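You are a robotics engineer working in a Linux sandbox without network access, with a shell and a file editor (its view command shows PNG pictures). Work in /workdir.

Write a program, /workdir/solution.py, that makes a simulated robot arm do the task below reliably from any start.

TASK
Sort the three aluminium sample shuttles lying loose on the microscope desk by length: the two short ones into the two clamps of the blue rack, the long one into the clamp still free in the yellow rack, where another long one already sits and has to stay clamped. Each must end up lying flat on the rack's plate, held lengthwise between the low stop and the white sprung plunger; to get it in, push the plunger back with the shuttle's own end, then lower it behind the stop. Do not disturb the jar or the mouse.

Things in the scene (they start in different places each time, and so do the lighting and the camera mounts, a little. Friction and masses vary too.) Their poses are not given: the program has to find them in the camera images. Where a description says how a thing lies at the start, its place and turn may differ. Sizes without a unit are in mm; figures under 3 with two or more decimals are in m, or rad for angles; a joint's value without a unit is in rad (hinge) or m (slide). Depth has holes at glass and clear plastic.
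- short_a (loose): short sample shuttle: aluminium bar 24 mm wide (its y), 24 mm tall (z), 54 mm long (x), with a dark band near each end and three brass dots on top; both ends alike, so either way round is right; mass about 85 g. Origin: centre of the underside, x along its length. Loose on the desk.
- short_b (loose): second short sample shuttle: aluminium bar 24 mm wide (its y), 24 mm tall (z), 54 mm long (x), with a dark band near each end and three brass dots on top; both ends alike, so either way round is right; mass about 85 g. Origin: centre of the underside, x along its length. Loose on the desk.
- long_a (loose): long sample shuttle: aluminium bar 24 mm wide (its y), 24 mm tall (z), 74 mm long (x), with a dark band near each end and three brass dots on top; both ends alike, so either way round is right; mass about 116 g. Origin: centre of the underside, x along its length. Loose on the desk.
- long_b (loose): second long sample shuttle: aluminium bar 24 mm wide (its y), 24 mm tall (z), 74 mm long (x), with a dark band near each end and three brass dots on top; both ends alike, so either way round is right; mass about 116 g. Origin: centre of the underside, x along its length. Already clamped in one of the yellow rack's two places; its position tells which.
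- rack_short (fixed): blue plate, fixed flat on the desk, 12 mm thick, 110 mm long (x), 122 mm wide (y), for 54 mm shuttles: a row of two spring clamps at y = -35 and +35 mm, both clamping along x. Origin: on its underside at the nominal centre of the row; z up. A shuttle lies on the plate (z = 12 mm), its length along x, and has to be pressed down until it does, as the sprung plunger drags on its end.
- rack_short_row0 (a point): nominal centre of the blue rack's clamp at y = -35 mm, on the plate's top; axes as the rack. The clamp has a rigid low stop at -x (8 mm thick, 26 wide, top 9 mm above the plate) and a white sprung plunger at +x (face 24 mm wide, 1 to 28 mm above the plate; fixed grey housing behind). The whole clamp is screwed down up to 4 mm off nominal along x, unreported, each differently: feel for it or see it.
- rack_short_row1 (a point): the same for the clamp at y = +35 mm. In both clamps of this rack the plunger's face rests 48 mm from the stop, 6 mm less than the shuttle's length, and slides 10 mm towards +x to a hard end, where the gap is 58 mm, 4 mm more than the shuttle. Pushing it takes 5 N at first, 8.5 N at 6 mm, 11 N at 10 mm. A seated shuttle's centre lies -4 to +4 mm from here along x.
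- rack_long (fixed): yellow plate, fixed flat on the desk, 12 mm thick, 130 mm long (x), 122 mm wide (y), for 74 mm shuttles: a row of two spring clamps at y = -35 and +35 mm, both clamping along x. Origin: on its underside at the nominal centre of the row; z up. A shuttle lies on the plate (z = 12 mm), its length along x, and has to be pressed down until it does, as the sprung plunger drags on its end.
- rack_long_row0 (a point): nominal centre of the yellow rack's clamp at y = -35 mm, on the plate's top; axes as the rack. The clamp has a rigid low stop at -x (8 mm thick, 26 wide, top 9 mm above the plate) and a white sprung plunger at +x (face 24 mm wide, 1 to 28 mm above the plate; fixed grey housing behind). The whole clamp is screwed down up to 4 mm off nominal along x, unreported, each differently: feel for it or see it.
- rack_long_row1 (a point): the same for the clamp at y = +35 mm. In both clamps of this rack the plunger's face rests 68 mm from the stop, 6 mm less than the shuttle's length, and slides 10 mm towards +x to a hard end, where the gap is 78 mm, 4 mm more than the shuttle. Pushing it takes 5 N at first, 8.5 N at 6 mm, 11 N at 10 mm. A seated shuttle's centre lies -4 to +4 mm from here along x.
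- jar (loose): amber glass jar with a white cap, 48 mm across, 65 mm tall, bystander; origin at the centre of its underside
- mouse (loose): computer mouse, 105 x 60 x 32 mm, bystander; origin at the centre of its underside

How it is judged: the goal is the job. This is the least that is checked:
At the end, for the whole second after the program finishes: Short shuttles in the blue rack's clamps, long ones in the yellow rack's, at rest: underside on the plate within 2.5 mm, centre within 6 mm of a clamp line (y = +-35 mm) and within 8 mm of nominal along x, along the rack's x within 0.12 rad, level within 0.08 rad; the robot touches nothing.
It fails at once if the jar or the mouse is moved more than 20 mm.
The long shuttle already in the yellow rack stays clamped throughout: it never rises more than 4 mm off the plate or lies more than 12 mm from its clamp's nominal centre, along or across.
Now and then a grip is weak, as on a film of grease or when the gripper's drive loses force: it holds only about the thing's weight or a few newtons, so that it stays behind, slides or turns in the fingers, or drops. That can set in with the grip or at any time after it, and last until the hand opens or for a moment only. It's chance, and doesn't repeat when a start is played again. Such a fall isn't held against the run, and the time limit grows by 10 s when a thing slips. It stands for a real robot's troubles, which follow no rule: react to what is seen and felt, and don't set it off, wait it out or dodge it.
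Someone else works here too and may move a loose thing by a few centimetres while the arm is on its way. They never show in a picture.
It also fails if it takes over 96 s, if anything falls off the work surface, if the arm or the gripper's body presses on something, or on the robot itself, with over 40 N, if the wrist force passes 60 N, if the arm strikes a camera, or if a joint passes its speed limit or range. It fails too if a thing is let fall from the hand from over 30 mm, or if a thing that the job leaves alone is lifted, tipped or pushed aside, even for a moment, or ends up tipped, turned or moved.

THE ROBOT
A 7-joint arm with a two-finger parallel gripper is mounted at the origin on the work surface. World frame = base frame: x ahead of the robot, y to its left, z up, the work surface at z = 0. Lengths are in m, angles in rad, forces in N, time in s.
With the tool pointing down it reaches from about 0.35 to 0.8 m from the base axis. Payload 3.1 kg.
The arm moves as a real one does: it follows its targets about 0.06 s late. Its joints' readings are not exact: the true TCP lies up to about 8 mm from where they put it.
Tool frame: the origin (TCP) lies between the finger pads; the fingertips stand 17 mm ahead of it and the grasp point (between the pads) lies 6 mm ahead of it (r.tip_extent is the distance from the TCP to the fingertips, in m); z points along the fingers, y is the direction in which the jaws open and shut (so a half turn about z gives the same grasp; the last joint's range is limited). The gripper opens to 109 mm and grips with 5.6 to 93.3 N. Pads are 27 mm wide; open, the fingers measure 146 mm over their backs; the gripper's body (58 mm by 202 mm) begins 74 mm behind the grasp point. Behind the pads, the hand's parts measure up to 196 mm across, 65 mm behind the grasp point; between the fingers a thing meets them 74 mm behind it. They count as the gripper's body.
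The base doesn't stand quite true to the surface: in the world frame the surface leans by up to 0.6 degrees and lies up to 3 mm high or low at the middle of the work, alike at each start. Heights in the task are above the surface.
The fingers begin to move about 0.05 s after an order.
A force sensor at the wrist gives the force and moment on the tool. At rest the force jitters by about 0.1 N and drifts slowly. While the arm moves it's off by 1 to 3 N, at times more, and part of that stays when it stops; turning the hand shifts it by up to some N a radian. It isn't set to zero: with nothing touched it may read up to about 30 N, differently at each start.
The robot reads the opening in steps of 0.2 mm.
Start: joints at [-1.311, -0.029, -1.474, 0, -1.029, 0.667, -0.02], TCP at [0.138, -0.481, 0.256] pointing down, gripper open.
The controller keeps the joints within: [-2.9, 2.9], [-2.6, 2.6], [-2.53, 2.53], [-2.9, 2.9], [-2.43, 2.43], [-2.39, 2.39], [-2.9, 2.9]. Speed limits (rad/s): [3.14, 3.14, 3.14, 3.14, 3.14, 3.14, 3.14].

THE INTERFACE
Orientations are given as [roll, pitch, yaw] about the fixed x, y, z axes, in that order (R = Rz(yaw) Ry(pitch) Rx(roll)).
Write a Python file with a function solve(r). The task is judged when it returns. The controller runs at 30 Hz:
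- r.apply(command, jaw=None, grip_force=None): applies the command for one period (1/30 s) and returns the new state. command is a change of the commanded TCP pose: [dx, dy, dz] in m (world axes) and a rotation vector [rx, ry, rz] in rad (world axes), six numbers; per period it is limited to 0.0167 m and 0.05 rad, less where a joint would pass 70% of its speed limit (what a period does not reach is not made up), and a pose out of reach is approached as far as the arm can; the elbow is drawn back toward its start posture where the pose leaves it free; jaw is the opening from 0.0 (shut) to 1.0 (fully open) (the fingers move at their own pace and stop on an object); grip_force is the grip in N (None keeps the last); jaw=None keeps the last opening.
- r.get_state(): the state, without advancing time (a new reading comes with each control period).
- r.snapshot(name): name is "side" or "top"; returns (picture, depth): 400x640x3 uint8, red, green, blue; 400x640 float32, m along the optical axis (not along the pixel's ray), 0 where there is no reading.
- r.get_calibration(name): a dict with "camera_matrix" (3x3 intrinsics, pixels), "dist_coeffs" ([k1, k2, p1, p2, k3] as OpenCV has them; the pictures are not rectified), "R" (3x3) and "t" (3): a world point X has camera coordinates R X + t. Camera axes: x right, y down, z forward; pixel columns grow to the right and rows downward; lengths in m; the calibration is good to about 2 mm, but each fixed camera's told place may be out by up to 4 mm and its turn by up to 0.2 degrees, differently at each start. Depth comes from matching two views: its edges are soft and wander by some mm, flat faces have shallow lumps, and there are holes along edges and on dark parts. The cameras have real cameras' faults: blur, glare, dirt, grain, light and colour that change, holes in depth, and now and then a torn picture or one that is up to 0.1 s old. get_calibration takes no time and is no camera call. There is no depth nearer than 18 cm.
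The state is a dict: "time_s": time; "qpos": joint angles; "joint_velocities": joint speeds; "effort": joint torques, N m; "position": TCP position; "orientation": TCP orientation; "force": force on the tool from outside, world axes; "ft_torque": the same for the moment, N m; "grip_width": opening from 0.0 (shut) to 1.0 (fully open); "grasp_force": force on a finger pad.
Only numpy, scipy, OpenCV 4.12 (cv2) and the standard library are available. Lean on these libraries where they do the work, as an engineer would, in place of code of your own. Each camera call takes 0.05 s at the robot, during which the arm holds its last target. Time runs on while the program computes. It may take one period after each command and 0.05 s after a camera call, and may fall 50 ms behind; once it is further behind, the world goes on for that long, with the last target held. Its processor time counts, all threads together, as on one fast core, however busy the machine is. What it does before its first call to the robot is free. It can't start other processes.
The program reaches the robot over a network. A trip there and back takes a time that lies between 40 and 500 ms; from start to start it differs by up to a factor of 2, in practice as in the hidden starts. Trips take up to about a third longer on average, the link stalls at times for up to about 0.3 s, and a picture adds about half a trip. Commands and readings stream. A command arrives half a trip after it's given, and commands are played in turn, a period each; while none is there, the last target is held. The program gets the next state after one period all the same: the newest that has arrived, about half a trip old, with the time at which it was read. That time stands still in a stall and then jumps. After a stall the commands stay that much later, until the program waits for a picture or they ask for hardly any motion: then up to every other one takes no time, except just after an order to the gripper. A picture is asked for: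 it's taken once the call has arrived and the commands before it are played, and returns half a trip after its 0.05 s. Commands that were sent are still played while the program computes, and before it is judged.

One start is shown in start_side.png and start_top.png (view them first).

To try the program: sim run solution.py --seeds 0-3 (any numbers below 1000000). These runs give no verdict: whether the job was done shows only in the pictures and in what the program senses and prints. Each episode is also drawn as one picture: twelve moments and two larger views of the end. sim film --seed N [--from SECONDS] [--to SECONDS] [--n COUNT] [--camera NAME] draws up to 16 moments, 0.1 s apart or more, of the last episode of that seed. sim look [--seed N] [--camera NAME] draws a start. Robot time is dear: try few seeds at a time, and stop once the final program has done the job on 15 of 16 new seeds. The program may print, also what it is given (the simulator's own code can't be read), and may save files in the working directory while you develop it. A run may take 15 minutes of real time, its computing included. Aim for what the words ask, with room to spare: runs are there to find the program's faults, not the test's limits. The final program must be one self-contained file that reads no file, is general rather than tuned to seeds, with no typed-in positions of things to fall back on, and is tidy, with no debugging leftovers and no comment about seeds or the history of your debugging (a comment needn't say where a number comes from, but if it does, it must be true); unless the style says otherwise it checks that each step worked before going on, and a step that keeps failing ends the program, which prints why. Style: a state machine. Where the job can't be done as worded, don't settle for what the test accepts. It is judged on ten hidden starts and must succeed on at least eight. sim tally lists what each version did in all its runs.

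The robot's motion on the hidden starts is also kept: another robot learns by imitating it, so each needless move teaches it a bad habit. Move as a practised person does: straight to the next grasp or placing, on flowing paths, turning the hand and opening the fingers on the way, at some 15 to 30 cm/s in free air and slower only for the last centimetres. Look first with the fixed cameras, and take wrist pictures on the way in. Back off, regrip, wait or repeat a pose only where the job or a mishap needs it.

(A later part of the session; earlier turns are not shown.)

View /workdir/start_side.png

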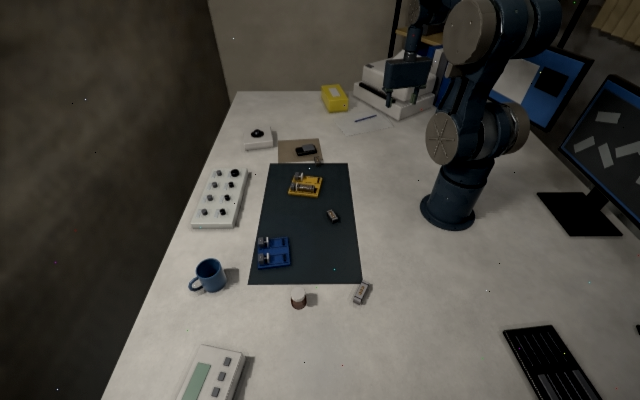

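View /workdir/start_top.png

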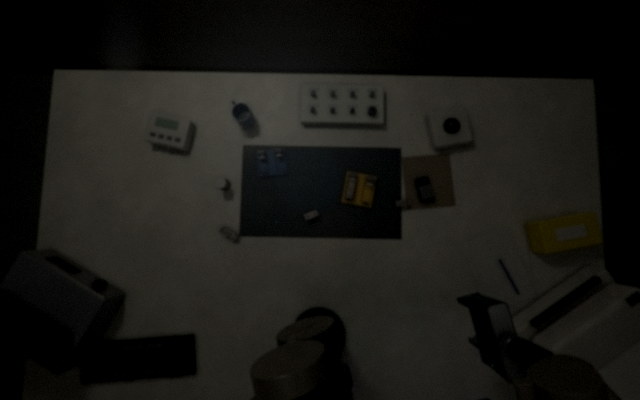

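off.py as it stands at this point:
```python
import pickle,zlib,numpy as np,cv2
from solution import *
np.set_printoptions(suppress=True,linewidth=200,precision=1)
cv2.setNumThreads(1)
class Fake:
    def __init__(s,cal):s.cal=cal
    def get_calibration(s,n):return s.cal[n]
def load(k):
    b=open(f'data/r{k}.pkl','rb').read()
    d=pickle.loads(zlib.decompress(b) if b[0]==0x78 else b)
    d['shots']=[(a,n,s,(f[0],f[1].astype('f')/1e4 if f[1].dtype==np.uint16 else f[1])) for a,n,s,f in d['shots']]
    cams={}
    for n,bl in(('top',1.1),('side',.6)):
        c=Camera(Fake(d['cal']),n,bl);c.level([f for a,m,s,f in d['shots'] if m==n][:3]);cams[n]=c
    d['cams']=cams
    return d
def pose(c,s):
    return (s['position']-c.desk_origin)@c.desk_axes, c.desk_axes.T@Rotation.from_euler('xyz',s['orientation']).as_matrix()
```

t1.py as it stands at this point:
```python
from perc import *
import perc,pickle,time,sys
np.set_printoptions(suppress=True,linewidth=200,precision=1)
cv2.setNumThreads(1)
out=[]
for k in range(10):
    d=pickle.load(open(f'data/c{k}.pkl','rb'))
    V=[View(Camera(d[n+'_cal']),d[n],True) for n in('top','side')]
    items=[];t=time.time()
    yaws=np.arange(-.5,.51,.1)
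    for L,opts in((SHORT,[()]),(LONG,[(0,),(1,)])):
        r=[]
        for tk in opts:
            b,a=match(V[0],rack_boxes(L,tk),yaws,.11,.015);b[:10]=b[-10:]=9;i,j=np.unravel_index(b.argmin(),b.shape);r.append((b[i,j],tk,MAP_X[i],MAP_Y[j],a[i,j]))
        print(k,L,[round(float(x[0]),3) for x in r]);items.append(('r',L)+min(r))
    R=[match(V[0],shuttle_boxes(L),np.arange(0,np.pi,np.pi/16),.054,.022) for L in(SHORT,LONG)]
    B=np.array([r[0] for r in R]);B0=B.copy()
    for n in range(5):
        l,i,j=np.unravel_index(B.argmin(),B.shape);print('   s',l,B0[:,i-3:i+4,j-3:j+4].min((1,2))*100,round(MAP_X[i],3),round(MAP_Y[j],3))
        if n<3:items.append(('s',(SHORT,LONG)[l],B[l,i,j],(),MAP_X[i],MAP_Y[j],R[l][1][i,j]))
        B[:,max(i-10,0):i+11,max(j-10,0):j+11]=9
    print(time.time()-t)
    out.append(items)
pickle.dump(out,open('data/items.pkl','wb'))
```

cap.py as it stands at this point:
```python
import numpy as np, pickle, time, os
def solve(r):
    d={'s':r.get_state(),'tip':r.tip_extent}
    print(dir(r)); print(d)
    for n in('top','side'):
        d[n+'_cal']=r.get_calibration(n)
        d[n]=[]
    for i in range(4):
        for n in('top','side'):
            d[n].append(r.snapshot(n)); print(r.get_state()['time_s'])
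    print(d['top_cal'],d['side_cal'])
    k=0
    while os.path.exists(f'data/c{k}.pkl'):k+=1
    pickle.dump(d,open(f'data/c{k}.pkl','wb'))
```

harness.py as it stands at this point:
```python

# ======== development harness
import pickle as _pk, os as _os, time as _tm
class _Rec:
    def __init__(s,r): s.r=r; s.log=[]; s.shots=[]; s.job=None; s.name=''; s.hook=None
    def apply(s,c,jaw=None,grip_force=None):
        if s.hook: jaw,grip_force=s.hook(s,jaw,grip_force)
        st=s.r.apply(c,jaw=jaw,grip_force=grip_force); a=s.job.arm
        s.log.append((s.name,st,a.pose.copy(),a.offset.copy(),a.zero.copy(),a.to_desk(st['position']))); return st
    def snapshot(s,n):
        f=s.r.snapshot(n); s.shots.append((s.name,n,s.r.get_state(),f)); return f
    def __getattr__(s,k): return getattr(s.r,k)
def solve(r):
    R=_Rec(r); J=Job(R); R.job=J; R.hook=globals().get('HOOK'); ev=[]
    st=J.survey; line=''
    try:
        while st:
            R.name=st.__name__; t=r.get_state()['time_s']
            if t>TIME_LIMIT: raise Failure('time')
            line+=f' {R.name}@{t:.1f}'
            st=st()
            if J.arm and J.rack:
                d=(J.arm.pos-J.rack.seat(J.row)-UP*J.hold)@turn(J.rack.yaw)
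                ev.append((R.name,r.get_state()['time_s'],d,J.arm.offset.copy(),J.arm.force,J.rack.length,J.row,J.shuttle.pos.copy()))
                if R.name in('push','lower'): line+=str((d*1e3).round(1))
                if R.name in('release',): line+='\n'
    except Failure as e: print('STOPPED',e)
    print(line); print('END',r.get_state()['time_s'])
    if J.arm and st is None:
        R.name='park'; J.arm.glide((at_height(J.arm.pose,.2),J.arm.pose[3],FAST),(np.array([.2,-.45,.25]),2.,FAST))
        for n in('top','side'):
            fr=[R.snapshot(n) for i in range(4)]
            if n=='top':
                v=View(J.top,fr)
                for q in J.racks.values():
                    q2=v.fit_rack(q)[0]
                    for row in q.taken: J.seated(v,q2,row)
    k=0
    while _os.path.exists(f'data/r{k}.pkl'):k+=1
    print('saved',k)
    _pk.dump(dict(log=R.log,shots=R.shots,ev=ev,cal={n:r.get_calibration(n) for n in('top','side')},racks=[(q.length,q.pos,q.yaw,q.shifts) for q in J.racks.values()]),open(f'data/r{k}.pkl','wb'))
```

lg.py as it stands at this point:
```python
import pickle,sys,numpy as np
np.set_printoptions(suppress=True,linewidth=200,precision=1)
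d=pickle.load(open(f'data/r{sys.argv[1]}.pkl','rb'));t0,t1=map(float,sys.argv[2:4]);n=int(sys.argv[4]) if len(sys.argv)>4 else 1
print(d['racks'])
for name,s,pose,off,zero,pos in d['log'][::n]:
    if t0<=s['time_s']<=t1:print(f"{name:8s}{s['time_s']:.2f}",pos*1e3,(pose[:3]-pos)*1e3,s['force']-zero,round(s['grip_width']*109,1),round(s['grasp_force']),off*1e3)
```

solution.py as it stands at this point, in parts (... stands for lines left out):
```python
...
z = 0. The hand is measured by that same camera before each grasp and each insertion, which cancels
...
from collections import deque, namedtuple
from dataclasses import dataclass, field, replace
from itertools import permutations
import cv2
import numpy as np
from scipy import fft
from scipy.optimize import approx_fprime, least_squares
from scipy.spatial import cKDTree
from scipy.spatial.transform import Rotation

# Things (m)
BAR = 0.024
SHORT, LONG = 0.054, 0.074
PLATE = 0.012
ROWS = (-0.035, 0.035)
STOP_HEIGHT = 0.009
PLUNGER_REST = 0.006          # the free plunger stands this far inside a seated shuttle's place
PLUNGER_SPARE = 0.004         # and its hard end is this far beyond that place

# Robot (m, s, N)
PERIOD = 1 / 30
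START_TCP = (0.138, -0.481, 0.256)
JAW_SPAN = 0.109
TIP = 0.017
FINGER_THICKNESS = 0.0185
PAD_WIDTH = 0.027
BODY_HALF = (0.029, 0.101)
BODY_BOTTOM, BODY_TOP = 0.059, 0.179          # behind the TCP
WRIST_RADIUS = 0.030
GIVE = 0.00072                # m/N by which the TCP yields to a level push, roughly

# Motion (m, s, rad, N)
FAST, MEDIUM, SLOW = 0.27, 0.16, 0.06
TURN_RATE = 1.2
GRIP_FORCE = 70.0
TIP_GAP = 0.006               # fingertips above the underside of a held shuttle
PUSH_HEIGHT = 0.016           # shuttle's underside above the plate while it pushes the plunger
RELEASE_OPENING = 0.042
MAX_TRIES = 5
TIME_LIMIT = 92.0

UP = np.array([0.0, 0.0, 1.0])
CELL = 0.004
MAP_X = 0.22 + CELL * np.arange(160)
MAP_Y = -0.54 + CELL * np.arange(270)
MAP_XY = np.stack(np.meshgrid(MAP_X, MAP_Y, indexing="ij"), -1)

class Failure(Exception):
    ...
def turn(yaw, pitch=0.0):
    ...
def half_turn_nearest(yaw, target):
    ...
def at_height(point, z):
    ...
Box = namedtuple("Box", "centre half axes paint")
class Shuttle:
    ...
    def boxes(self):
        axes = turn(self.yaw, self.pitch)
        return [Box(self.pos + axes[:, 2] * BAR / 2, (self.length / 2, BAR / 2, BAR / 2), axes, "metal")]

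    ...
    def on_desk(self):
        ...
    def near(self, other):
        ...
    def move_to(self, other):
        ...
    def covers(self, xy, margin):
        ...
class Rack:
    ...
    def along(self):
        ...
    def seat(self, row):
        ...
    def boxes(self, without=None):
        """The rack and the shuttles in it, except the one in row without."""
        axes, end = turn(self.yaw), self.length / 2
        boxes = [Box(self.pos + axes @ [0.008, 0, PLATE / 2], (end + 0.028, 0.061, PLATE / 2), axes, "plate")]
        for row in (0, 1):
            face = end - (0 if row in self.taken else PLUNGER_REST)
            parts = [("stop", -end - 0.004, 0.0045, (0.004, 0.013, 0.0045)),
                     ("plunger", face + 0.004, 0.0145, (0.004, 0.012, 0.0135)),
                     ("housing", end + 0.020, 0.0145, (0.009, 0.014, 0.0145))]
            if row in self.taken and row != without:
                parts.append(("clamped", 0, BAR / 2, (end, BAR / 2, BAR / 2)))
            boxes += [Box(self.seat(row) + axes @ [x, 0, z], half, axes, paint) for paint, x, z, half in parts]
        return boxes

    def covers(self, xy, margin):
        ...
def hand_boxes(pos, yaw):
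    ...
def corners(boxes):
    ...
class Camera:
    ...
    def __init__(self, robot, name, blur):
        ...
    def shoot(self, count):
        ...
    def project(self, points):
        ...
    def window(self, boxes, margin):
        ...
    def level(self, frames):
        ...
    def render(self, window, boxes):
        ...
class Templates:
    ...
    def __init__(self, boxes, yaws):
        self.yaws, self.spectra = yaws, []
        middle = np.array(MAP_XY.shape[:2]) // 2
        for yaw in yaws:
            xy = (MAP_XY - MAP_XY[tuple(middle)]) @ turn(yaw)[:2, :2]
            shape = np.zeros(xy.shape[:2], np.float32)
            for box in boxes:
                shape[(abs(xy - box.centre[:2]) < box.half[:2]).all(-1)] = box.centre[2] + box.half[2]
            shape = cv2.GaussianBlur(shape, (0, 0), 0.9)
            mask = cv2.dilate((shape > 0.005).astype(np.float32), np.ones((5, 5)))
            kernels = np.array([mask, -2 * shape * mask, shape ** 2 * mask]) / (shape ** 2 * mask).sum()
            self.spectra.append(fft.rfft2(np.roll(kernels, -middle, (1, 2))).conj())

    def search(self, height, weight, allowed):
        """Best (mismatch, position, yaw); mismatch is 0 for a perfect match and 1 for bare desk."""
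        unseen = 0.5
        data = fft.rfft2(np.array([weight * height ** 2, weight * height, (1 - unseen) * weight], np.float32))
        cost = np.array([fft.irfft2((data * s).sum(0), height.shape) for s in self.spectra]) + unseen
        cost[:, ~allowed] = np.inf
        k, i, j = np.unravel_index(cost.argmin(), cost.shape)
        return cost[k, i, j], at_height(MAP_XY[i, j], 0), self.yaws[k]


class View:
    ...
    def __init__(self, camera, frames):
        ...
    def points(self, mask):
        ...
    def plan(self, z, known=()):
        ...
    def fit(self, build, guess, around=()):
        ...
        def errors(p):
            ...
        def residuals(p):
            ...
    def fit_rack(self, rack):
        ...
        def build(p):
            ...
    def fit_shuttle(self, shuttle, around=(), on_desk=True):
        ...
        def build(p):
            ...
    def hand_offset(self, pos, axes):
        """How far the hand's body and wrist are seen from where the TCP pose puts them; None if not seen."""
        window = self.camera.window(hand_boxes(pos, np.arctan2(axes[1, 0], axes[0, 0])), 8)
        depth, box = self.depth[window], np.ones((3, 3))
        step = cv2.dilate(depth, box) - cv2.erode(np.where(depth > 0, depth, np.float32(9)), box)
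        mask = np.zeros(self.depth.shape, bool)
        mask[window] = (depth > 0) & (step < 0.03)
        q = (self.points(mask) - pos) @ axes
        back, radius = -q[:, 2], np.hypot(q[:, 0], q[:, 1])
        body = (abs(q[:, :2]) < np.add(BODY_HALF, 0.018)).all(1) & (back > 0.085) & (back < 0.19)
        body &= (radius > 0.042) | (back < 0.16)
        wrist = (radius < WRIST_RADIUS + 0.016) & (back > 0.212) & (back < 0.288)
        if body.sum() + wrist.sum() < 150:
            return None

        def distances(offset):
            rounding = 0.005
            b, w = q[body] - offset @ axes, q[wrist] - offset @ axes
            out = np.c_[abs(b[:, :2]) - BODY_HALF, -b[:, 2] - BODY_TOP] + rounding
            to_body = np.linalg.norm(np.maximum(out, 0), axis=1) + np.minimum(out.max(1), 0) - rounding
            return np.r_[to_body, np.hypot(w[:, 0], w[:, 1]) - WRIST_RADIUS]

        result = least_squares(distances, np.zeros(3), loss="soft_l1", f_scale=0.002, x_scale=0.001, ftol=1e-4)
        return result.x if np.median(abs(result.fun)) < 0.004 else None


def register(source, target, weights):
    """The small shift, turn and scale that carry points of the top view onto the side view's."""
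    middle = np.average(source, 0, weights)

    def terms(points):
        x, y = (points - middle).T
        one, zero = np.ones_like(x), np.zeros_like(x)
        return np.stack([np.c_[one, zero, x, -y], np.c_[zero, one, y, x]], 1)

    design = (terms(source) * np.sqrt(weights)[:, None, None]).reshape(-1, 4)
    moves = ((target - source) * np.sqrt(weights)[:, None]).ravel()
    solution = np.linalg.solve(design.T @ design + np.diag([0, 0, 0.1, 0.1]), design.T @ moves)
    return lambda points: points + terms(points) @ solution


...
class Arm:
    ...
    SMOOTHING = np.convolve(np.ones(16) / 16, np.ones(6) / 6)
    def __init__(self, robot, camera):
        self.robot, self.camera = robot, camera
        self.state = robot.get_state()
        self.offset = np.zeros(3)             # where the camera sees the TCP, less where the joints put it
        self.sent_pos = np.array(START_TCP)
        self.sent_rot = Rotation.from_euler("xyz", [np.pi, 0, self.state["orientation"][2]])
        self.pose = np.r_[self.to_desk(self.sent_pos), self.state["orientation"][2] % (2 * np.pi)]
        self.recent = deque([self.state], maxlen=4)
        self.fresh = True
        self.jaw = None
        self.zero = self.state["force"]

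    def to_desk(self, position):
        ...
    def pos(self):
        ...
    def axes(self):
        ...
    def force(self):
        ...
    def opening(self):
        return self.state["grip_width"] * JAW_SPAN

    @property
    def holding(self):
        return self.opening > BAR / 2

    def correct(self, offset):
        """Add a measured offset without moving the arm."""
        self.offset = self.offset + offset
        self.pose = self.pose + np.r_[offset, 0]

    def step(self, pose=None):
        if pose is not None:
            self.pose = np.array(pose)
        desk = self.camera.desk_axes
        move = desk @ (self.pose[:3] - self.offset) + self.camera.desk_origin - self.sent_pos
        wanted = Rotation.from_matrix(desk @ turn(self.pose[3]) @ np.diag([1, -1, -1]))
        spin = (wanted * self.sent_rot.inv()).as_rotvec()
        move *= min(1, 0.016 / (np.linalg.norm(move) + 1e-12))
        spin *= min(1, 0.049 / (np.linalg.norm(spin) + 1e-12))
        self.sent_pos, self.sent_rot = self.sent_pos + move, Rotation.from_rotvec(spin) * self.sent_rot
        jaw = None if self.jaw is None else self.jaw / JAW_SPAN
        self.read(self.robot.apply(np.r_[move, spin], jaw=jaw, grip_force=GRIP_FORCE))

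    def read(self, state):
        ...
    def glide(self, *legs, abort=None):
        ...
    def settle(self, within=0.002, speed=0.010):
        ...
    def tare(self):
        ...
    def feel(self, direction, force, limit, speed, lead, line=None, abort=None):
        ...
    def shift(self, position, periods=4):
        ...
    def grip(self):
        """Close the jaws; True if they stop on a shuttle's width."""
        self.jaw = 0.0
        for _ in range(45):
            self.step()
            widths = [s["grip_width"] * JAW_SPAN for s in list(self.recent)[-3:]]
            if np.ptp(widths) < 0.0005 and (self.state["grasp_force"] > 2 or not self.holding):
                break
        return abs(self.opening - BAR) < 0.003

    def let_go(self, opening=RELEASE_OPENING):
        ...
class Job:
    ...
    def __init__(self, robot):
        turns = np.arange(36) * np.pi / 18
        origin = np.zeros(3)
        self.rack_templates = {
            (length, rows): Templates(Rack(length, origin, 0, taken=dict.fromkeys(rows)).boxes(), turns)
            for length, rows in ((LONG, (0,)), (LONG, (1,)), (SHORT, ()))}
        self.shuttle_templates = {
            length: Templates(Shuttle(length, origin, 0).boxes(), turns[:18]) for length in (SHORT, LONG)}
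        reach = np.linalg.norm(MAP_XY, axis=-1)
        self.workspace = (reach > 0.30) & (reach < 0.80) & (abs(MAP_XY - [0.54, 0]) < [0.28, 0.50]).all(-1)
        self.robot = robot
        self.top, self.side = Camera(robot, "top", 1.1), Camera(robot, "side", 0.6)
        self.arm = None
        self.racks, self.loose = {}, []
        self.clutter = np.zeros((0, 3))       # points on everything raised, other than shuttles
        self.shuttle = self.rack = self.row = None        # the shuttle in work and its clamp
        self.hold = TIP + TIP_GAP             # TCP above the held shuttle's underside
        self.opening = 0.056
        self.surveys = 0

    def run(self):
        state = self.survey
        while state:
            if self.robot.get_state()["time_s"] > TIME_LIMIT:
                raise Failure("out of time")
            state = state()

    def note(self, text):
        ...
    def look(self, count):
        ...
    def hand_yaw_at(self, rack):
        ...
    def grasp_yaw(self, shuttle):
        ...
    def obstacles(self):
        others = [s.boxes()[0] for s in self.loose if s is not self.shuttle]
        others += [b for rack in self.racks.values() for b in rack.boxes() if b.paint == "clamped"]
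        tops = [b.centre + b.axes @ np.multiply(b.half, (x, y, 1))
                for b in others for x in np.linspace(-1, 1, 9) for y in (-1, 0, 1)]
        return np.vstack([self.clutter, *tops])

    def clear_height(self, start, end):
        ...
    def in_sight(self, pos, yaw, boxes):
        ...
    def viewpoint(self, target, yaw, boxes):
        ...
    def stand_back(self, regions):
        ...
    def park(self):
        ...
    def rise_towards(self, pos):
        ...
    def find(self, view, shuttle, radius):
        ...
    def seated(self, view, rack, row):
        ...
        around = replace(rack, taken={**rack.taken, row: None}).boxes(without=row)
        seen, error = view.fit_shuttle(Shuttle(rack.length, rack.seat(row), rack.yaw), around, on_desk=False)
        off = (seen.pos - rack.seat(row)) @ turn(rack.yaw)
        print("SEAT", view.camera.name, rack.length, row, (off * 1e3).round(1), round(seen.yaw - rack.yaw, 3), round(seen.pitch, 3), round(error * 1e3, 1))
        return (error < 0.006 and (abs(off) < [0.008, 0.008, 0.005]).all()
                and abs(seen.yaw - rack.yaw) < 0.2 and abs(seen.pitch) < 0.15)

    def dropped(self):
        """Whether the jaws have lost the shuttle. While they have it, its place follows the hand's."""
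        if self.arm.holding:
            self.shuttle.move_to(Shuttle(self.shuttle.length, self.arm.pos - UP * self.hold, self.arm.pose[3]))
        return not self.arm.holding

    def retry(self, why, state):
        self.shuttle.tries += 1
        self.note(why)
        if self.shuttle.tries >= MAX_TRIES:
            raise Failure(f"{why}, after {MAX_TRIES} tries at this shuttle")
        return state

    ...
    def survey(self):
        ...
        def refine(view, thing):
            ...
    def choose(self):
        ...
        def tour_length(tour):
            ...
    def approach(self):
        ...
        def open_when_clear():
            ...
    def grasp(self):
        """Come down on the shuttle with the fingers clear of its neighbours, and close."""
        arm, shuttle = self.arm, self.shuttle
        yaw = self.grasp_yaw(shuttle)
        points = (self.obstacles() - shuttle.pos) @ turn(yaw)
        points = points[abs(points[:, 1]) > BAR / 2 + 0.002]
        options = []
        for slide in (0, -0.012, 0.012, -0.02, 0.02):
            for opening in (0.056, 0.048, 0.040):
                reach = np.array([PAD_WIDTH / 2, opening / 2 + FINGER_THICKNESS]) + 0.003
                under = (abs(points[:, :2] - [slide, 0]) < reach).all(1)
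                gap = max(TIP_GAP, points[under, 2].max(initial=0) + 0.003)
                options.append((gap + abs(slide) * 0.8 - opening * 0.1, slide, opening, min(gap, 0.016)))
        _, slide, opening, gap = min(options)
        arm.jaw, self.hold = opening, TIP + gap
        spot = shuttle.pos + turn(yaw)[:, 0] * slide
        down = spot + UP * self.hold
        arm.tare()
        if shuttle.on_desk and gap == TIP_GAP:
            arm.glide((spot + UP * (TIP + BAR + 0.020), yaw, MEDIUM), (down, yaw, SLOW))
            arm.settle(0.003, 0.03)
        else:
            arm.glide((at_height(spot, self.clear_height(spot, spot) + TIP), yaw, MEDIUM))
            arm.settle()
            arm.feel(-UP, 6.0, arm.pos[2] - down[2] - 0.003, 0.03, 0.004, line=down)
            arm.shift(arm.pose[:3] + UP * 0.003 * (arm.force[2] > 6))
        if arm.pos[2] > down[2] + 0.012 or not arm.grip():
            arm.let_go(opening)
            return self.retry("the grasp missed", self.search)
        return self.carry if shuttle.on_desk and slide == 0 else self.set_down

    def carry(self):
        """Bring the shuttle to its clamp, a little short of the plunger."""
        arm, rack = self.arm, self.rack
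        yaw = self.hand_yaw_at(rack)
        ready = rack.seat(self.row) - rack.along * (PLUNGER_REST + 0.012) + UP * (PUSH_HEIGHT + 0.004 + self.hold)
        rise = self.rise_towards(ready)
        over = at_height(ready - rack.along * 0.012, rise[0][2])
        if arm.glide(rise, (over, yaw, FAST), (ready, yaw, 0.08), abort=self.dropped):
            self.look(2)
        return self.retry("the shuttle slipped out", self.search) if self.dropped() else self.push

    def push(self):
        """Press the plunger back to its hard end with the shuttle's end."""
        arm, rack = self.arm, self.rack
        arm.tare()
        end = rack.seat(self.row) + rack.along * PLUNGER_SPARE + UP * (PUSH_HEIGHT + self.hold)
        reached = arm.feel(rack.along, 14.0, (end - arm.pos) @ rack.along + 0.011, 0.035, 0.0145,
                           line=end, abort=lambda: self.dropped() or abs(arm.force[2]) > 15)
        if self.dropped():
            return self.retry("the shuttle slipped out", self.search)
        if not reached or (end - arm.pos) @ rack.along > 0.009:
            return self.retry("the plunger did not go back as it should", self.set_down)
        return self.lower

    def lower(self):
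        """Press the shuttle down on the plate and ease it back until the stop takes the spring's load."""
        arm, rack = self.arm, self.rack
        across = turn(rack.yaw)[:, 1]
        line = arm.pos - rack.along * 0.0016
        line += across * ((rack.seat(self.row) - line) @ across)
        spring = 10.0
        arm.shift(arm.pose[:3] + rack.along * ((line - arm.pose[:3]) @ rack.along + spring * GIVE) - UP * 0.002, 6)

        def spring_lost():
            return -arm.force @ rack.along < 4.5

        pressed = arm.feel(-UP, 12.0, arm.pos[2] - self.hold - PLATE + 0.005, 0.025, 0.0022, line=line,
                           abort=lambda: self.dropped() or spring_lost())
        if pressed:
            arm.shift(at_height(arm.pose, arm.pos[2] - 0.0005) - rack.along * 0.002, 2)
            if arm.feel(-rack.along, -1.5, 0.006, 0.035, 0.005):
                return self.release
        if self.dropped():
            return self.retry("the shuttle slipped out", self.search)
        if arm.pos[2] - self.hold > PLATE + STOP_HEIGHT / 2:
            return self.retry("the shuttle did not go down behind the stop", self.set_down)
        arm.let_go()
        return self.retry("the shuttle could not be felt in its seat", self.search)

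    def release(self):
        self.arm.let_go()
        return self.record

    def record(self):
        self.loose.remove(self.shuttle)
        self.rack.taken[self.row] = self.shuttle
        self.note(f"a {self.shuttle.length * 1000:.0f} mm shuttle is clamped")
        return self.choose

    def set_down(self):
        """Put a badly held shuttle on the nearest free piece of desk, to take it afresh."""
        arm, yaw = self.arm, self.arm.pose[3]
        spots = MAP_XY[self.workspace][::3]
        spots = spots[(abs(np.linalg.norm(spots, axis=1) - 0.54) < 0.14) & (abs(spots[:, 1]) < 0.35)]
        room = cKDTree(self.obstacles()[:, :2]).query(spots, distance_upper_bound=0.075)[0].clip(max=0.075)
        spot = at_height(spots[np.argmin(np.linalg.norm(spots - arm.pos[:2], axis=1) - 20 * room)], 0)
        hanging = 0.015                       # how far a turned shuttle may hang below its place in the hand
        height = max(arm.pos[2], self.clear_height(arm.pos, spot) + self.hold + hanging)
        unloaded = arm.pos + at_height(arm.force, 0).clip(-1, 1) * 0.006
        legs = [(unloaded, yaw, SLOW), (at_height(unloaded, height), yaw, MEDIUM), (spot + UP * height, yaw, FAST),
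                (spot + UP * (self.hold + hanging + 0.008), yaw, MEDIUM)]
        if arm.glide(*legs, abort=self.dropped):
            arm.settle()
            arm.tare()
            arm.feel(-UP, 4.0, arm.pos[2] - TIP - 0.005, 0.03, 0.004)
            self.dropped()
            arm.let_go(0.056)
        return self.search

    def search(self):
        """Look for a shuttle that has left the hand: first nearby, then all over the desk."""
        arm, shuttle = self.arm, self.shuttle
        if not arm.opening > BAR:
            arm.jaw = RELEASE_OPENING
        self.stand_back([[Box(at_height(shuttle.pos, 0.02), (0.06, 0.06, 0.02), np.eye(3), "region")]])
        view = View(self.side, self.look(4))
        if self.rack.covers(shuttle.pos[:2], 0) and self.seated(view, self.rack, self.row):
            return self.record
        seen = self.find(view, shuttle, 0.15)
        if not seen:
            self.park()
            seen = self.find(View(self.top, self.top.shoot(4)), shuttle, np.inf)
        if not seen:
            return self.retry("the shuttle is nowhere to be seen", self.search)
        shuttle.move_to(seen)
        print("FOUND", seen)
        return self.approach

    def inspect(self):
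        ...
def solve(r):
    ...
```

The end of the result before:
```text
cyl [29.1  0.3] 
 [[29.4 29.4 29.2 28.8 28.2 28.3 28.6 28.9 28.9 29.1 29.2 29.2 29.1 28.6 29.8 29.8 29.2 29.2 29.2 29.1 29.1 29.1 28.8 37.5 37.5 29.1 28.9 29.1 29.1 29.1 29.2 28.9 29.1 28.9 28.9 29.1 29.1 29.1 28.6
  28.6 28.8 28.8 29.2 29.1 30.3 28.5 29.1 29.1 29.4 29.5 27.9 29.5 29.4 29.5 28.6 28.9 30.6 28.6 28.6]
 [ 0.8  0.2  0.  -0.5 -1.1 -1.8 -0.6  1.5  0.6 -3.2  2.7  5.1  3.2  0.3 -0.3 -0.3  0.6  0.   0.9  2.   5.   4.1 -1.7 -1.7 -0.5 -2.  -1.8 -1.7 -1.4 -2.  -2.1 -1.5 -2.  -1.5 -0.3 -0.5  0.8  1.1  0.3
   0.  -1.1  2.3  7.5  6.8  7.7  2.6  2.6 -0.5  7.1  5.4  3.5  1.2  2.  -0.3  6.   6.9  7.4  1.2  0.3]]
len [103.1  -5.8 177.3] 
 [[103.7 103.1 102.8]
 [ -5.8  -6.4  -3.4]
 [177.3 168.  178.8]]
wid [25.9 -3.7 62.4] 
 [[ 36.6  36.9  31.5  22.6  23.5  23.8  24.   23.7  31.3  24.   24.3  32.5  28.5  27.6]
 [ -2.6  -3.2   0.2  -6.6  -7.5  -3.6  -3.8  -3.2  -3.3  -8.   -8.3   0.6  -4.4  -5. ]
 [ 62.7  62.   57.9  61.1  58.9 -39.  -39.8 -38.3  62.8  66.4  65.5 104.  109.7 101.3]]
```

```bash
cd /workdir; python3 - <<'E'
s=open('solution.py').read()
def rep(a,b):
    global s
    assert a in s,a
    s=s.replace(a,b)
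rep('''        return [Box(self.pos + axes[:, 2] * BAR / 2, (self.length / 2, BAR / 2, BAR / 2), axes, "metal")]
''','''        inward = self.length / 2 - np.array([0, *BAND])
        cuts = np.r_[-inward, inward[::-1]]
        return [Box(self.pos + axes @ [(a + b) / 2, 0, BAR / 2], ((b - a) / 2, BAR / 2, BAR / 2), axes, paint)
                for a, b, paint in zip(cuts, cuts[1:], ("metal", "band", "metal", "band", "metal"))]
''')
rep("PLATE = 0.012\n","BAND = (0.005, 0.009)         # a dark band lies between these distances from each end\nPLATE = 0.012\n")
rep('''            if row in self.taken and row != without:
                parts.append(("clamped", 0, BAR / 2, (end, BAR / 2, BAR / 2)))
''','')
rep('''paint) for paint, x, z, half in parts]
''','''paint) for paint, x, z, half in parts]
            if row in self.taken and row != without:
                boxes += Shuttle(self.length, self.seat(row), self.yaw).boxes()
''')
rep('''        others = [s.boxes()[0] for s in self.loose if s is not self.shuttle]
        others += [b for rack in self.racks.values() for b in rack.boxes() if b.paint == "clamped"]
''','''        others = [b for s in self.loose if s is not self.shuttle for b in s.boxes()]
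        others += [b for rack in self.racks.values() for b in rack.boxes() if b.paint != "plate"]
''')
rep("for x in np.linspace(-1, 1, 9) for y","for x in (-1, -0.5, 0, 0.5, 1) for y")
rep("(abs(xy - box.centre[:2]) < box.half[:2])","(abs(xy - box.centre[:2]) <= box.half[:2])")
open('solution.py','w').write(s)
E
cat > t7.py <<'E'
from off import *
import solution
from multiprocessing import Pool
I=pickle.load(open('data/items.pkl','rb'))
VV=[]
for k in range(10):
    d=pickle.load(open(f'data/c{k}.pkl','rb'));V=[]
    for n,b in(('top',1.1),('side',.6)):
        c=Camera(Fake({n:d[n+'_cal']}),n,b);c.level(d[n]);V.append(View(c,d[n][:3]))
    VV.append(V)
def run(band):
  solution.BAND=band;E=[];ER=[];Z=[]
  for k,V in enumerate(VV):
    P=[]
    for kind,L,_,tk,x,y,yaw in I[k]:
        if kind=='r':
            a=V[0].fit_rack(Rack(L,np.array([x,y,0]),yaw,taken=dict.fromkeys(tk)))[0];b=V[1].fit_rack(a)[0]
            for row in tk:
              for v,q in zip(V,(a,b)):
                s=v.fit_shuttle(Shuttle(L,q.seat(row),q.yaw),q.boxes(without=row),False)[0];Z.append(np.r_[(s.pos-q.seat(row))@turn(q.yaw),s.yaw-q.yaw,s.pitch]*1e3)
        else:a=V[0].fit_shuttle(Shuttle(L,np.array([x,y,0]),yaw))[0];b=V[1].fit_shuttle(a)[0]
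        P.append(np.r_[(b.pos-a.pos)[:2],b.yaw-a.yaw]*1e3)
    P=np.array(P);P[:,:2]-=P[:,:2].mean(0);E+=list(P[2:]);ER+=list(P[:2])
  Z=np.array(Z)
  return f'{band} sh {np.mean(E,0)} {np.std(E,0)} rack {np.mean(ER,0)} {np.std(ER,0)}\n   top {Z[::2].mean(0)} {Z[::2].std(0)} side {Z[1::2].mean(0)} {Z[1::2].std(0)}'
for r in Pool(4).map(run,[(.003,.007),(.004,.008),(.005,.009),(.006,.010),(.007,.011),(.005,.008),(.004,.010),(.0001,.0002)]):print(r)
E
OMP_NUM_THREADS=1 python3 t7.py
```

```text
(0.003, 0.007) sh [-0.7 -0.3 -0.4] [ 1.6  1.4 55.2] rack [1.  0.5 7.6] [ 1.1  1.  19.9]
   top [   2.5   -0.2    1.4   -7.  -120.9] [ 1.8  1.7  1.5 19.2 57.6] side [-0.   0.4 -0.3  3.1  6.3] [ 1.3  1.1  1.5 59.2 39.5]
(0.004, 0.008) sh [-0.7 -0.3 -1.5] [ 1.3  1.3 60.5] rack [1.  0.4 7.6] [ 1.   1.1 19.9]
   top [  2.6  -0.1   1.4  -8.2 -96.2] [ 1.8  1.7  1.4 17.8 49.4] side [ 0.1  0.4 -0.3  3.4  8.2] [ 1.1  1.1  1.4 53.3 55.2]
(0.005, 0.009) sh [-0.7 -0.4 -6.4] [ 1.3  1.3 56.9] rack [1.1 0.6 8.4] [ 1.1  1.  19.6]
   top [  1.3  -0.3   1.4 -11.6 -59.5] [ 1.7  1.7  1.6 16.6 50.1] side [ 0.2  0.5 -0.3 15.4  0. ] [ 0.5  1.2  1.3 41.  38.5]
(0.006, 0.01) sh [-0.7 -0.4  0.8] [ 1.4  1.1 52.4] rack [1.1 0.6 8.3] [ 1.   1.  19.7]
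   top [  1.4  -0.2   1.4  -8.4 -81.9] [ 1.4  1.6  1.6 20.9 48.7] side [ 0.7  0.6 -0.2 23.6 -9.6] [ 0.8  1.3  1.4 41.6 41. ]
(0.007, 0.011) sh [-0.7 -0.4 -0.3] [ 1.3  1.1 54.9] rack [1.  0.5 8.3] [ 1.   1.  19.3]
   top [  2.   -0.2   1.4  -6.5 -94.3] [ 1.6  1.6  1.6 18.1 63.9] side [  0.5   0.7  -0.1  29.8 -15.4] [ 0.6  1.3  1.5 41.6 33.2]
(0.005, 0.008) sh [-0.7 -0.3 -4.8] [ 1.4  1.2 60.7] rack [1.1 0.5 8.2] [ 1.   1.1 19.6]
   top [   2.5   -0.2    1.5   -7.4 -110.6] [ 1.4  1.7  1.5 22.1 56.6] side [ 0.3  0.5 -0.3 -0.3 13.2] [ 0.9  1.3  1.5 51.8 42.4]
(0.004, 0.01) sh [-0.7 -0.4 -3.8] [ 1.3  1.3 58.7] rack [1.  0.5 8.3] [ 1.   1.1 19.3]
   top [  2.   -0.2   1.4  -8.4 -96.7] [ 1.7  1.7  1.5 17.9 56.2] side [ 0.4  0.5 -0.3 18.2 -1.6] [ 0.6  1.1  1.4 41.4 38.1]
(0.0001, 0.0002) sh [-0.7 -0.1  3. ] [ 1.7  1.3 47. ] rack [1.  0.1 8. ] [ 1.   1.  19.3]
   top [  1.1  -0.    1.   -3.2 -50.5] [ 1.3  1.6  1.6 15.6 63.1] side [  0.4   0.5  -0.4  48.4 -36.6] [ 1.   1.   1.4 45.4 35.7]
```

```bash
cd /workdir; python3 lg.py 2 7.2 7.6 2; python3 - <<'E'
s=open('solution.py').read()
def rep(a,b):
    global s
    assert a in s,a
    s=s.replace(a,b)
def between(a,b,new):
    global s
    i=s.index(a);j=s.index(b,i);s=s[:i]+new+s[j:]
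rep("BAND = (0.005, 0.009) ","BAND = (0.005, 0.010) ")
rep("WRIST_RADIUS = 0.030\n","WRIST_RADIUS = 0.029\nDEPTH_SHRINK = 0.002          # soft depth edges make the body look this much slimmer\n")
rep("""abs(b[:, :2]) - BODY_HALF, -b""","""abs(b[:, :2]) - BODY_HALF + DEPTH_SHRINK, -b""")
rep("w[:, 1]) - WRIST_RADIUS]","w[:, 1]) - WRIST_RADIUS + DEPTH_SHRINK / 2]")
between("        result = least_squares(distances","def register",'''        def best_fit(residuals, start):
            return least_squares(residuals, start, loss="soft_l1", f_scale=0.002, x_scale=0.001, ftol=1e-4)

        result = best_fit(distances, np.zeros(3))
        if np.median(abs(result.fun)) > 0.004:
            return None
        across = np.cross(UP, self.camera.eye - pos)
        across /= np.linalg.norm(across)
        outline = self.wrist_outline(pos + result.x - axes[:, 2] * np.linspace(0.235, 0.29, 12)[:, None], across)
        if outline is None:
            return result.x
        start = result.x + across * outline
        free = np.array([np.cross(across, UP), UP])
        return start + best_fit(lambda p: distances(start + p @ free), np.zeros(2)).x @ free

    def wrist_outline(self, axis_points, across):
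        """How far along across the wrist's two outlines lie from where they should, or None if they are faint.

        Across the line of sight, colour edges are much truer than depth edges.
        """
        step = 0.00025
        radius, span = round(WRIST_RADIUS / step), round(0.011 / step)
        ruler = np.arange(-radius - span, radius + span + 1) * step
        uv = self.camera.project(axis_points[:, None] + ruler[:, None] * across).astype(np.float32)
        strip = cv2.remap(self.pictures[-1], uv, None, cv2.INTER_LINEAR).astype(np.float32)
        slope = np.linalg.norm(np.gradient(cv2.GaussianBlur(strip, (41, 1), 6), axis=1), axis=2).mean(0)
        both = np.sqrt(slope[:2 * span + 1] * slope[-2 * span - 1:])
        peak = both.argmax()
        return (peak - span) * step if both[peak] > 1.8 * np.median(both) and 0 < peak < 2 * span else None


''')
rep("MAX_TRIES = 5\nTIME_LIMIT = 92.0\n","MAX_TRIES = 6\n")
rep('''            if self.robot.get_state()["time_s"] > TIME_LIMIT:
                raise Failure("out of time")
''','')
rep("GRIP_FORCE = 70.0\n","GRIP_FORCE = 70.0\nSEATING_GRIP = 30.0           # light enough for the plate to level the shuttle in the fingers\n")
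rep("grip_force=GRIP_FORCE","grip_force=self.grip_force")
rep("        self.jaw = None\n","        self.jaw, self.grip_force = None, GRIP_FORCE\n")
rep("        self.jaw = 0.0\n","        self.jaw, self.grip_force = 0.0, GRIP_FORCE\n")
rep('''    def correct(self''','''    @property
    def firm(self):
        return self.holding and max(s["grasp_force"] for s in list(self.recent)[-2:]) > 0.4 * SEATING_GRIP

    def correct(self''')
rep("        self.opening = 0.056\n","        self.source = None                    # where on the desk it was taken from\n")
rep('''            arm.glide((spot + UP * (TIP + BAR + 0.020), yaw, MEDIUM), (down, yaw, SLOW))
''','''            arm.glide((above, yaw, MEDIUM), (spot + UP * (TIP + BAR + 0.014), yaw, MEDIUM), (down, yaw, SLOW))
''')
rep('''            arm.glide((at_height(spot, self.clear_height(spot, spot) + TIP), yaw, MEDIUM))
''','''            arm.glide((at_height(spot, max(above[2], spot[2] + TIP + BAR + 0.016)), yaw, MEDIUM))
''')
rep('''        down = spot + UP * self.hold
''','''        above = at_height(spot, self.clear_height(arm.pose[:3], spot) + TIP - 0.006)
        down = spot + UP * self.hold
''')
rep('''        return self.carry if shuttle''','''        self.source = spot if shuttle.on_desk else None
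        return self.carry if shuttle''')
between("    def dropped(","    def retry(",'''    def slipping(self):
        """Whether the grip has failed. While the jaws have the shuttle, its place follows the hand's."""
        if self.arm.holding:
            self.shuttle.move_to(Shuttle(self.shuttle.length, self.arm.pos - UP * self.hold, self.arm.pose[3]))
        return not self.arm.firm

    def start_over(self, why):
        """After a mishap with the shuttle in hand: put it down, or look for it if it has gone."""
        if self.arm.holding:
            return self.retry(why, self.set_down)
        return self.retry("the shuttle slipped out", self.search)

''')
between("        if arm.glide(rise, (over","    def push(",'''        if not arm.glide(rise, (over, yaw, FAST), (ready, yaw, 0.08), abort=self.slipping):
            return self.start_over("the grip went weak")
        self.look(2)
        return self.push

''')
between("                           line=end, abort","        return self.lower",'''                           line=end, abort=lambda: self.slipping() or abs(arm.force[2]) > 15)
        if not reached or (end - arm.pos) @ rack.along > 0.009:
            return self.start_over("the plunger did not go back as it should")
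''')
rep('''        def spring_lost():
            return -arm.force @ rack.along < 4.5

''','''        arm.grip_force = SEATING_GRIP
''')
rep("abort=lambda: self.dropped() or spring_lost())","abort=lambda: self.slipping() or -arm.force @ rack.along < 4.5)")
between('''        if self.dropped():
            return self.retry("the shuttle slipped out", self.search)
        if arm.pos[2] - self.hold''',"        arm.let_go()\n",'''        if not arm.holding or arm.pos[2] - self.hold > PLATE + STOP_HEIGHT / 2:
            return self.start_over("the shuttle did not go down behind the stop")
''')
between("    def set_down(","    def search(",'''    def set_down(self):
        """Put a badly held shuttle on a free piece of desk close by, to take it afresh."""
        arm, yaw = self.arm, self.arm.pose[3]
        arm.grip_force = GRIP_FORCE
        start = arm.pos
        if self.rack.covers(start[:2], 0) and self.source is not None:
            start = start - self.rack.along * 0.018
        points, axes = self.obstacles(), turn(yaw)[:2, :2]
        points = points[np.linalg.norm(points[:, :2] - start[:2], axis=1) < 0.35]
        tree, footprint = cKDTree(points[:, :2] @ axes / [self.shuttle.length / 2 + 0.008, 0.040]), 1.0

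        def highest_on_the_way(spot):
            way = np.linspace(start[:2], spot, 8) @ axes / [self.shuttle.length / 2 + 0.008, 0.040]
            return points[np.concatenate(tree.query_ball_point(way, footprint, p=np.inf)).astype(int), 2].max(initial=0)

        spots = MAP_XY[::3, ::3][self.workspace[::3, ::3]]
        spots = spots[(abs(np.linalg.norm(spots, axis=1) - 0.54) < 0.16) & (abs(spots[:, 1]) < 0.40)]
        spots = spots[np.isinf(cKDTree(points[:, :2]).query(spots, distance_upper_bound=0.06)[0])]
        if self.source is not None:
            spots = np.vstack([spots, self.source[:2]])
        spots = spots[np.argsort(np.linalg.norm(spots - start[:2], axis=1))[:30]]
        spot = min(spots, key=lambda xy: np.linalg.norm(xy - start[:2]) + 2 * highest_on_the_way(xy))
        low = self.hold + 0.018               # leaves room for a shuttle that has slid down or turned
        height = max(start[2], highest_on_the_way(spot) + low)
        legs = [(start, yaw, SLOW), (at_height(start, height), yaw, MEDIUM),
                (at_height(spot, height), yaw, MEDIUM), (at_height(spot, min(height, low + 0.004)), yaw, MEDIUM)]
        if arm.glide(*legs, abort=lambda: self.slipping() and not arm.holding):
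            arm.settle()
            arm.tare()
            arm.feel(-UP, 4.0, arm.pos[2] - TIP - 0.006, 0.03, 0.004, abort=lambda: not arm.holding)
            arm.let_go(0.056)
        return self.search

''')
rep('''        print("FOUND", seen)
        return self.approach
''','''        print("FOUND", seen)
        return self.grasp if np.linalg.norm((seen.pos - arm.pos)[:2]) < 0.2 else self.approach
''')
open('solution.py','w').write(s)
h=open('harness.py').read()
h=h.replace("            if t>TIME_LIMIT: raise Failure('time')\n","")
h=h.replace("s.shots.append((s.name,n,s.r.get_state(),f))","s.shots.append((s.name,n,s.r.get_state(),f))")
i=h.index("    k=0\n")
h=h[:i]+'''    import zlib
    def pack(f):
        im=np.zeros_like(f[0]);im[40:350,140:520]=f[0][40:350,140:520];d=np.zeros((400,640),np.uint16);d[40:350,140:520]=(f[1][40:350,140:520].clip(0,6)*1e4).round();return im,d
    k=10
    while _os.path.exists(f'data/r{k}.pkl'):k+=1
    print('saved',k);fh=open(f'data/r{k}.pkl','wb')
    fh.write(zlib.compress(_pk.dumps(dict(log=R.log,shots=[(a,n,s,pack(f)) for a,n,s,f in R.shots],ev=ev,cal={n:r.get_calibration(n) for n in('top','side')},racks=[(q.length,q.pos,q.yaw,q.shifts) for q in J.racks.values()])),1));fh.close()
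'''
h=h.replace("                if R.name in('push'","                if R.name=='grasp': line+=f'(yaw {J.arm.pose[3]-np.pi:.2f})'\n                if R.name in('push'").replace("in('release',)","in('record',)")
h=h.replace("""                    for row in q.taken: J.seated(v,q2,row)
""","""                    for row in q.taken:
                        z=v.fit(lambda p:Shuttle(q.length,at_height(p,PLATE),p[2]/.03),[*q2.seat(row)[:2],q2.yaw*.03],q2.boxes(without=row))[0]
                        print('TOP',q.length,row,'pre' if q.taken[row] is None else 'put',((at_height(z,PLATE)-q2.seat(row))@turn(q2.yaw)*1e3).round(1)[:2],round(z[2]/.03-q2.yaw,3))
""")
open('harness.py','w').write(h)
l=open('lg.py').read().replace("d=pickle.load(open(f'data/r{sys.argv[1]}.pkl','rb'))","from off import load\nd=load(sys.argv[1])");open('lg.py','w').write(l)
E
cat > t8.py <<'E'
from off import *
import time
for k in (1,2,3):
    d=load(k);c=d['cams']['side']
    for a,n,s,f in d['shots']:
        if n=='side' and a in('approach','carry'):
            p,R=pose(c,s);t=time.time();v=View(c,[f]);o=v.hand_offset(p,R);t=time.time()-t
            v.wrist_outline=lambda *a:None
            print(k,a,p*1e3,o*1e3,v.hand_offset(p,R)*1e3,round(t,3))
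E
OMP_NUM_THREADS=1 python3 t8.py
```

```text
[(0.074, array([0.6, 0.2, 0. ]), np.float64(6.141458328863359), (np.float64(-0.0010348008409726925), np.float64(0.001473725480059734))), (0.054, array([ 0.6, -0. ,  0. ]), np.float64(0.04675900142872313), (np.float64(-0.005689769224361511), np.float64(-0.0009870632689770672)))]
carry   7.20 [ 447.8 -187.4   76.7] [17.7 15.8  2.8] [-0.4 -1.1 -0.3] 23.7 70 [-5.4  1.9  1.4]
carry   7.27 [ 455.2 -181.    79.9] [20.4 17.6  0.1] [-0.8 -0.6 -0.6] 23.7 70 [-5.4  1.9  1.4]
carry   7.32 [ 461.5 -175.5   81. ] [24.7 20.5 -1. ] [-1.1 -0.9 -0.4] 23.7 70 [-5.4  1.9  1.4]
carry   7.39 [ 472.4 -166.4   81.6] [24.4 19.9 -1.6] [-0.7 -0.7 -1.3] 23.7 70 [-5.4  1.9  1.4]
carry   7.47 [ 484.7 -156.5   80.9] [22.6 18.6 -0.9] [ 7.5  4.8 -0.9] 23.7 70 [-5.4  1.9  1.4]
carry   7.54 [ 483.7 -155.3   80.1] [34.2 25.8 -0.1] [-7.3 -5.3 -0.8] 23.7 70 [-5.4  1.9  1.4]
1 approach [ 513.6 -322.6  115.2] [-1.3  1.9 -6. ] [-0.3  1.9 -6. ] 0.016
1 carry [606.8  75.1  60.9] [-2.8  1.3 -7.7] [-3.3  1.3 -7.7] 0.018
1 carry [606.9  75.2  60.9] [-2.6  1.2 -7.2] [-3.4  1.2 -7.2] 0.018
1 approach [433.9 139.7 138.2] [-2.2  0.8 -4.7] [-2.5  0.8 -4.7] 0.024
1 carry [616.3 146.7  59.9] [-3.2  0.5 -6.7] [-3.9  0.5 -6.7] 0.018
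1 carry [616.1 146.7  59.7] [-3.   0.2 -6.2] [-4.3  0.2 -6.2] 0.02
1 approach [529.9 -34.6 156.9] [-2.   1.  -4.5] [-3.   1.5 -4.5] 0.021
1 carry [675.9 -70.5  59.7] [-3.   3.  -6.7] [-2.3  3.1 -6.7] 0.016
1 carry [675.8 -70.3  59.2] [-2.6  1.9 -7.2] [-2.6  1.9 -7.2] 0.014
2 approach [ 427.6 -201.5  115.7] [-1.8  4.8  1.4] [-4.4  4.4  1.5] 0.019
2 carry [615.5 -66.8  53.7] [-2.6  2.6 -0.9] [-0.4  2.7 -1. ] 0.013
2 carry [615.5 -66.6  53.5] [-2.3  1.8 -0.9] [ 1.7  2.2 -0.9] 0.013
2 carry [615.4 -66.5  53.2] [-2.4  2.5 -0.3] [ 0.1  2.6 -0.3] 0.013
2 approach [517.3 -91.3 149.4] [-2.3  3.8 -1.7] [-2.3  3.8 -1.7] 0.017
2 carry [612.3 269.5  56.9] [-1.9  1.9 -3.2] [-2.7  1.9 -3.2] 0.017
2 carry [612.2 269.6  56.8] [-1.7  2.2 -2.5] [-2.7  2.1 -2.6] 0.017
2 approach [558.7 133.1 154.3] [-2.1  3.  -1.9] [-1.4  3.  -1.9] 0.016
2 approach [558.8 133.  154.4] [-2.3  3.4 -2. ] [-1.8  3.4 -2. ] 0.015
2 approach [558.7 132.9 154.3] [-2.1  3.7 -2.5] [-0.9  3.7 -2.5] 0.014
2 carry [612.7   4.9  56.8] [-2.7  1.9 -1.5] [-1.2  1.9 -1.6] 0.014
2 carry [612.7   4.9  56.7] [-2.6  2.2 -2.7] [ 1.3  2.7 -2.8] 0.014
2 carry [612.7   4.9  56.7] [-2.8  2.6 -2.3] [ 0.9  2.9 -2.3] 0.014
3 approach [ 371.4 -281.9  115.6] [-0.6  7.3 -1.2] [-1.4  7.5 -1.1] 0.014
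3 carry [637.6 215.   56.2] [-2.6  3.2 -4.2] [-2.8  3.2 -4.2] 0.016
3 carry [637.6 214.9  56.1] [-2.3  3.  -2.9] [-2.   3.  -2.9] 0.014
3 approach [539.9 153.9 153.8] [-0.5  4.4 -2.2] [-2.   4.  -2.2] 0.023
3 approach [532.4 150.1 157.1] [-1.2  4.4 -2.9] [-2.7  4.  -2.9] 0.023
3 approach [529.9 148.3 139.2] [-1.2  4.8 -2.4] [-1.5  4.7 -2.4] 0.022
3 carry [574.  -87.6  57.4] [-2.2  4.9 -1.2] [-1.7  4.9 -1.2] 0.014
3 carry [573.9 -87.6  57.3] [-2.3  5.4 -1.5] [-1.3  5.5 -1.5] 0.013
3 approach [433.   -0.1 132.8] [-0.8  5.3 -1.3] [-0.8  5.3 -1.3] 0.018
3 carry [ 578.9 -158.7   56.6] [-1.9  7.5 -2.9] [-2.9  7.6 -2.9] 0.017
3 carry [ 578.8 -158.7   56.5] [-1.7  6.8 -2.9] [-2.5  6.7 -2.9] 0.015
```

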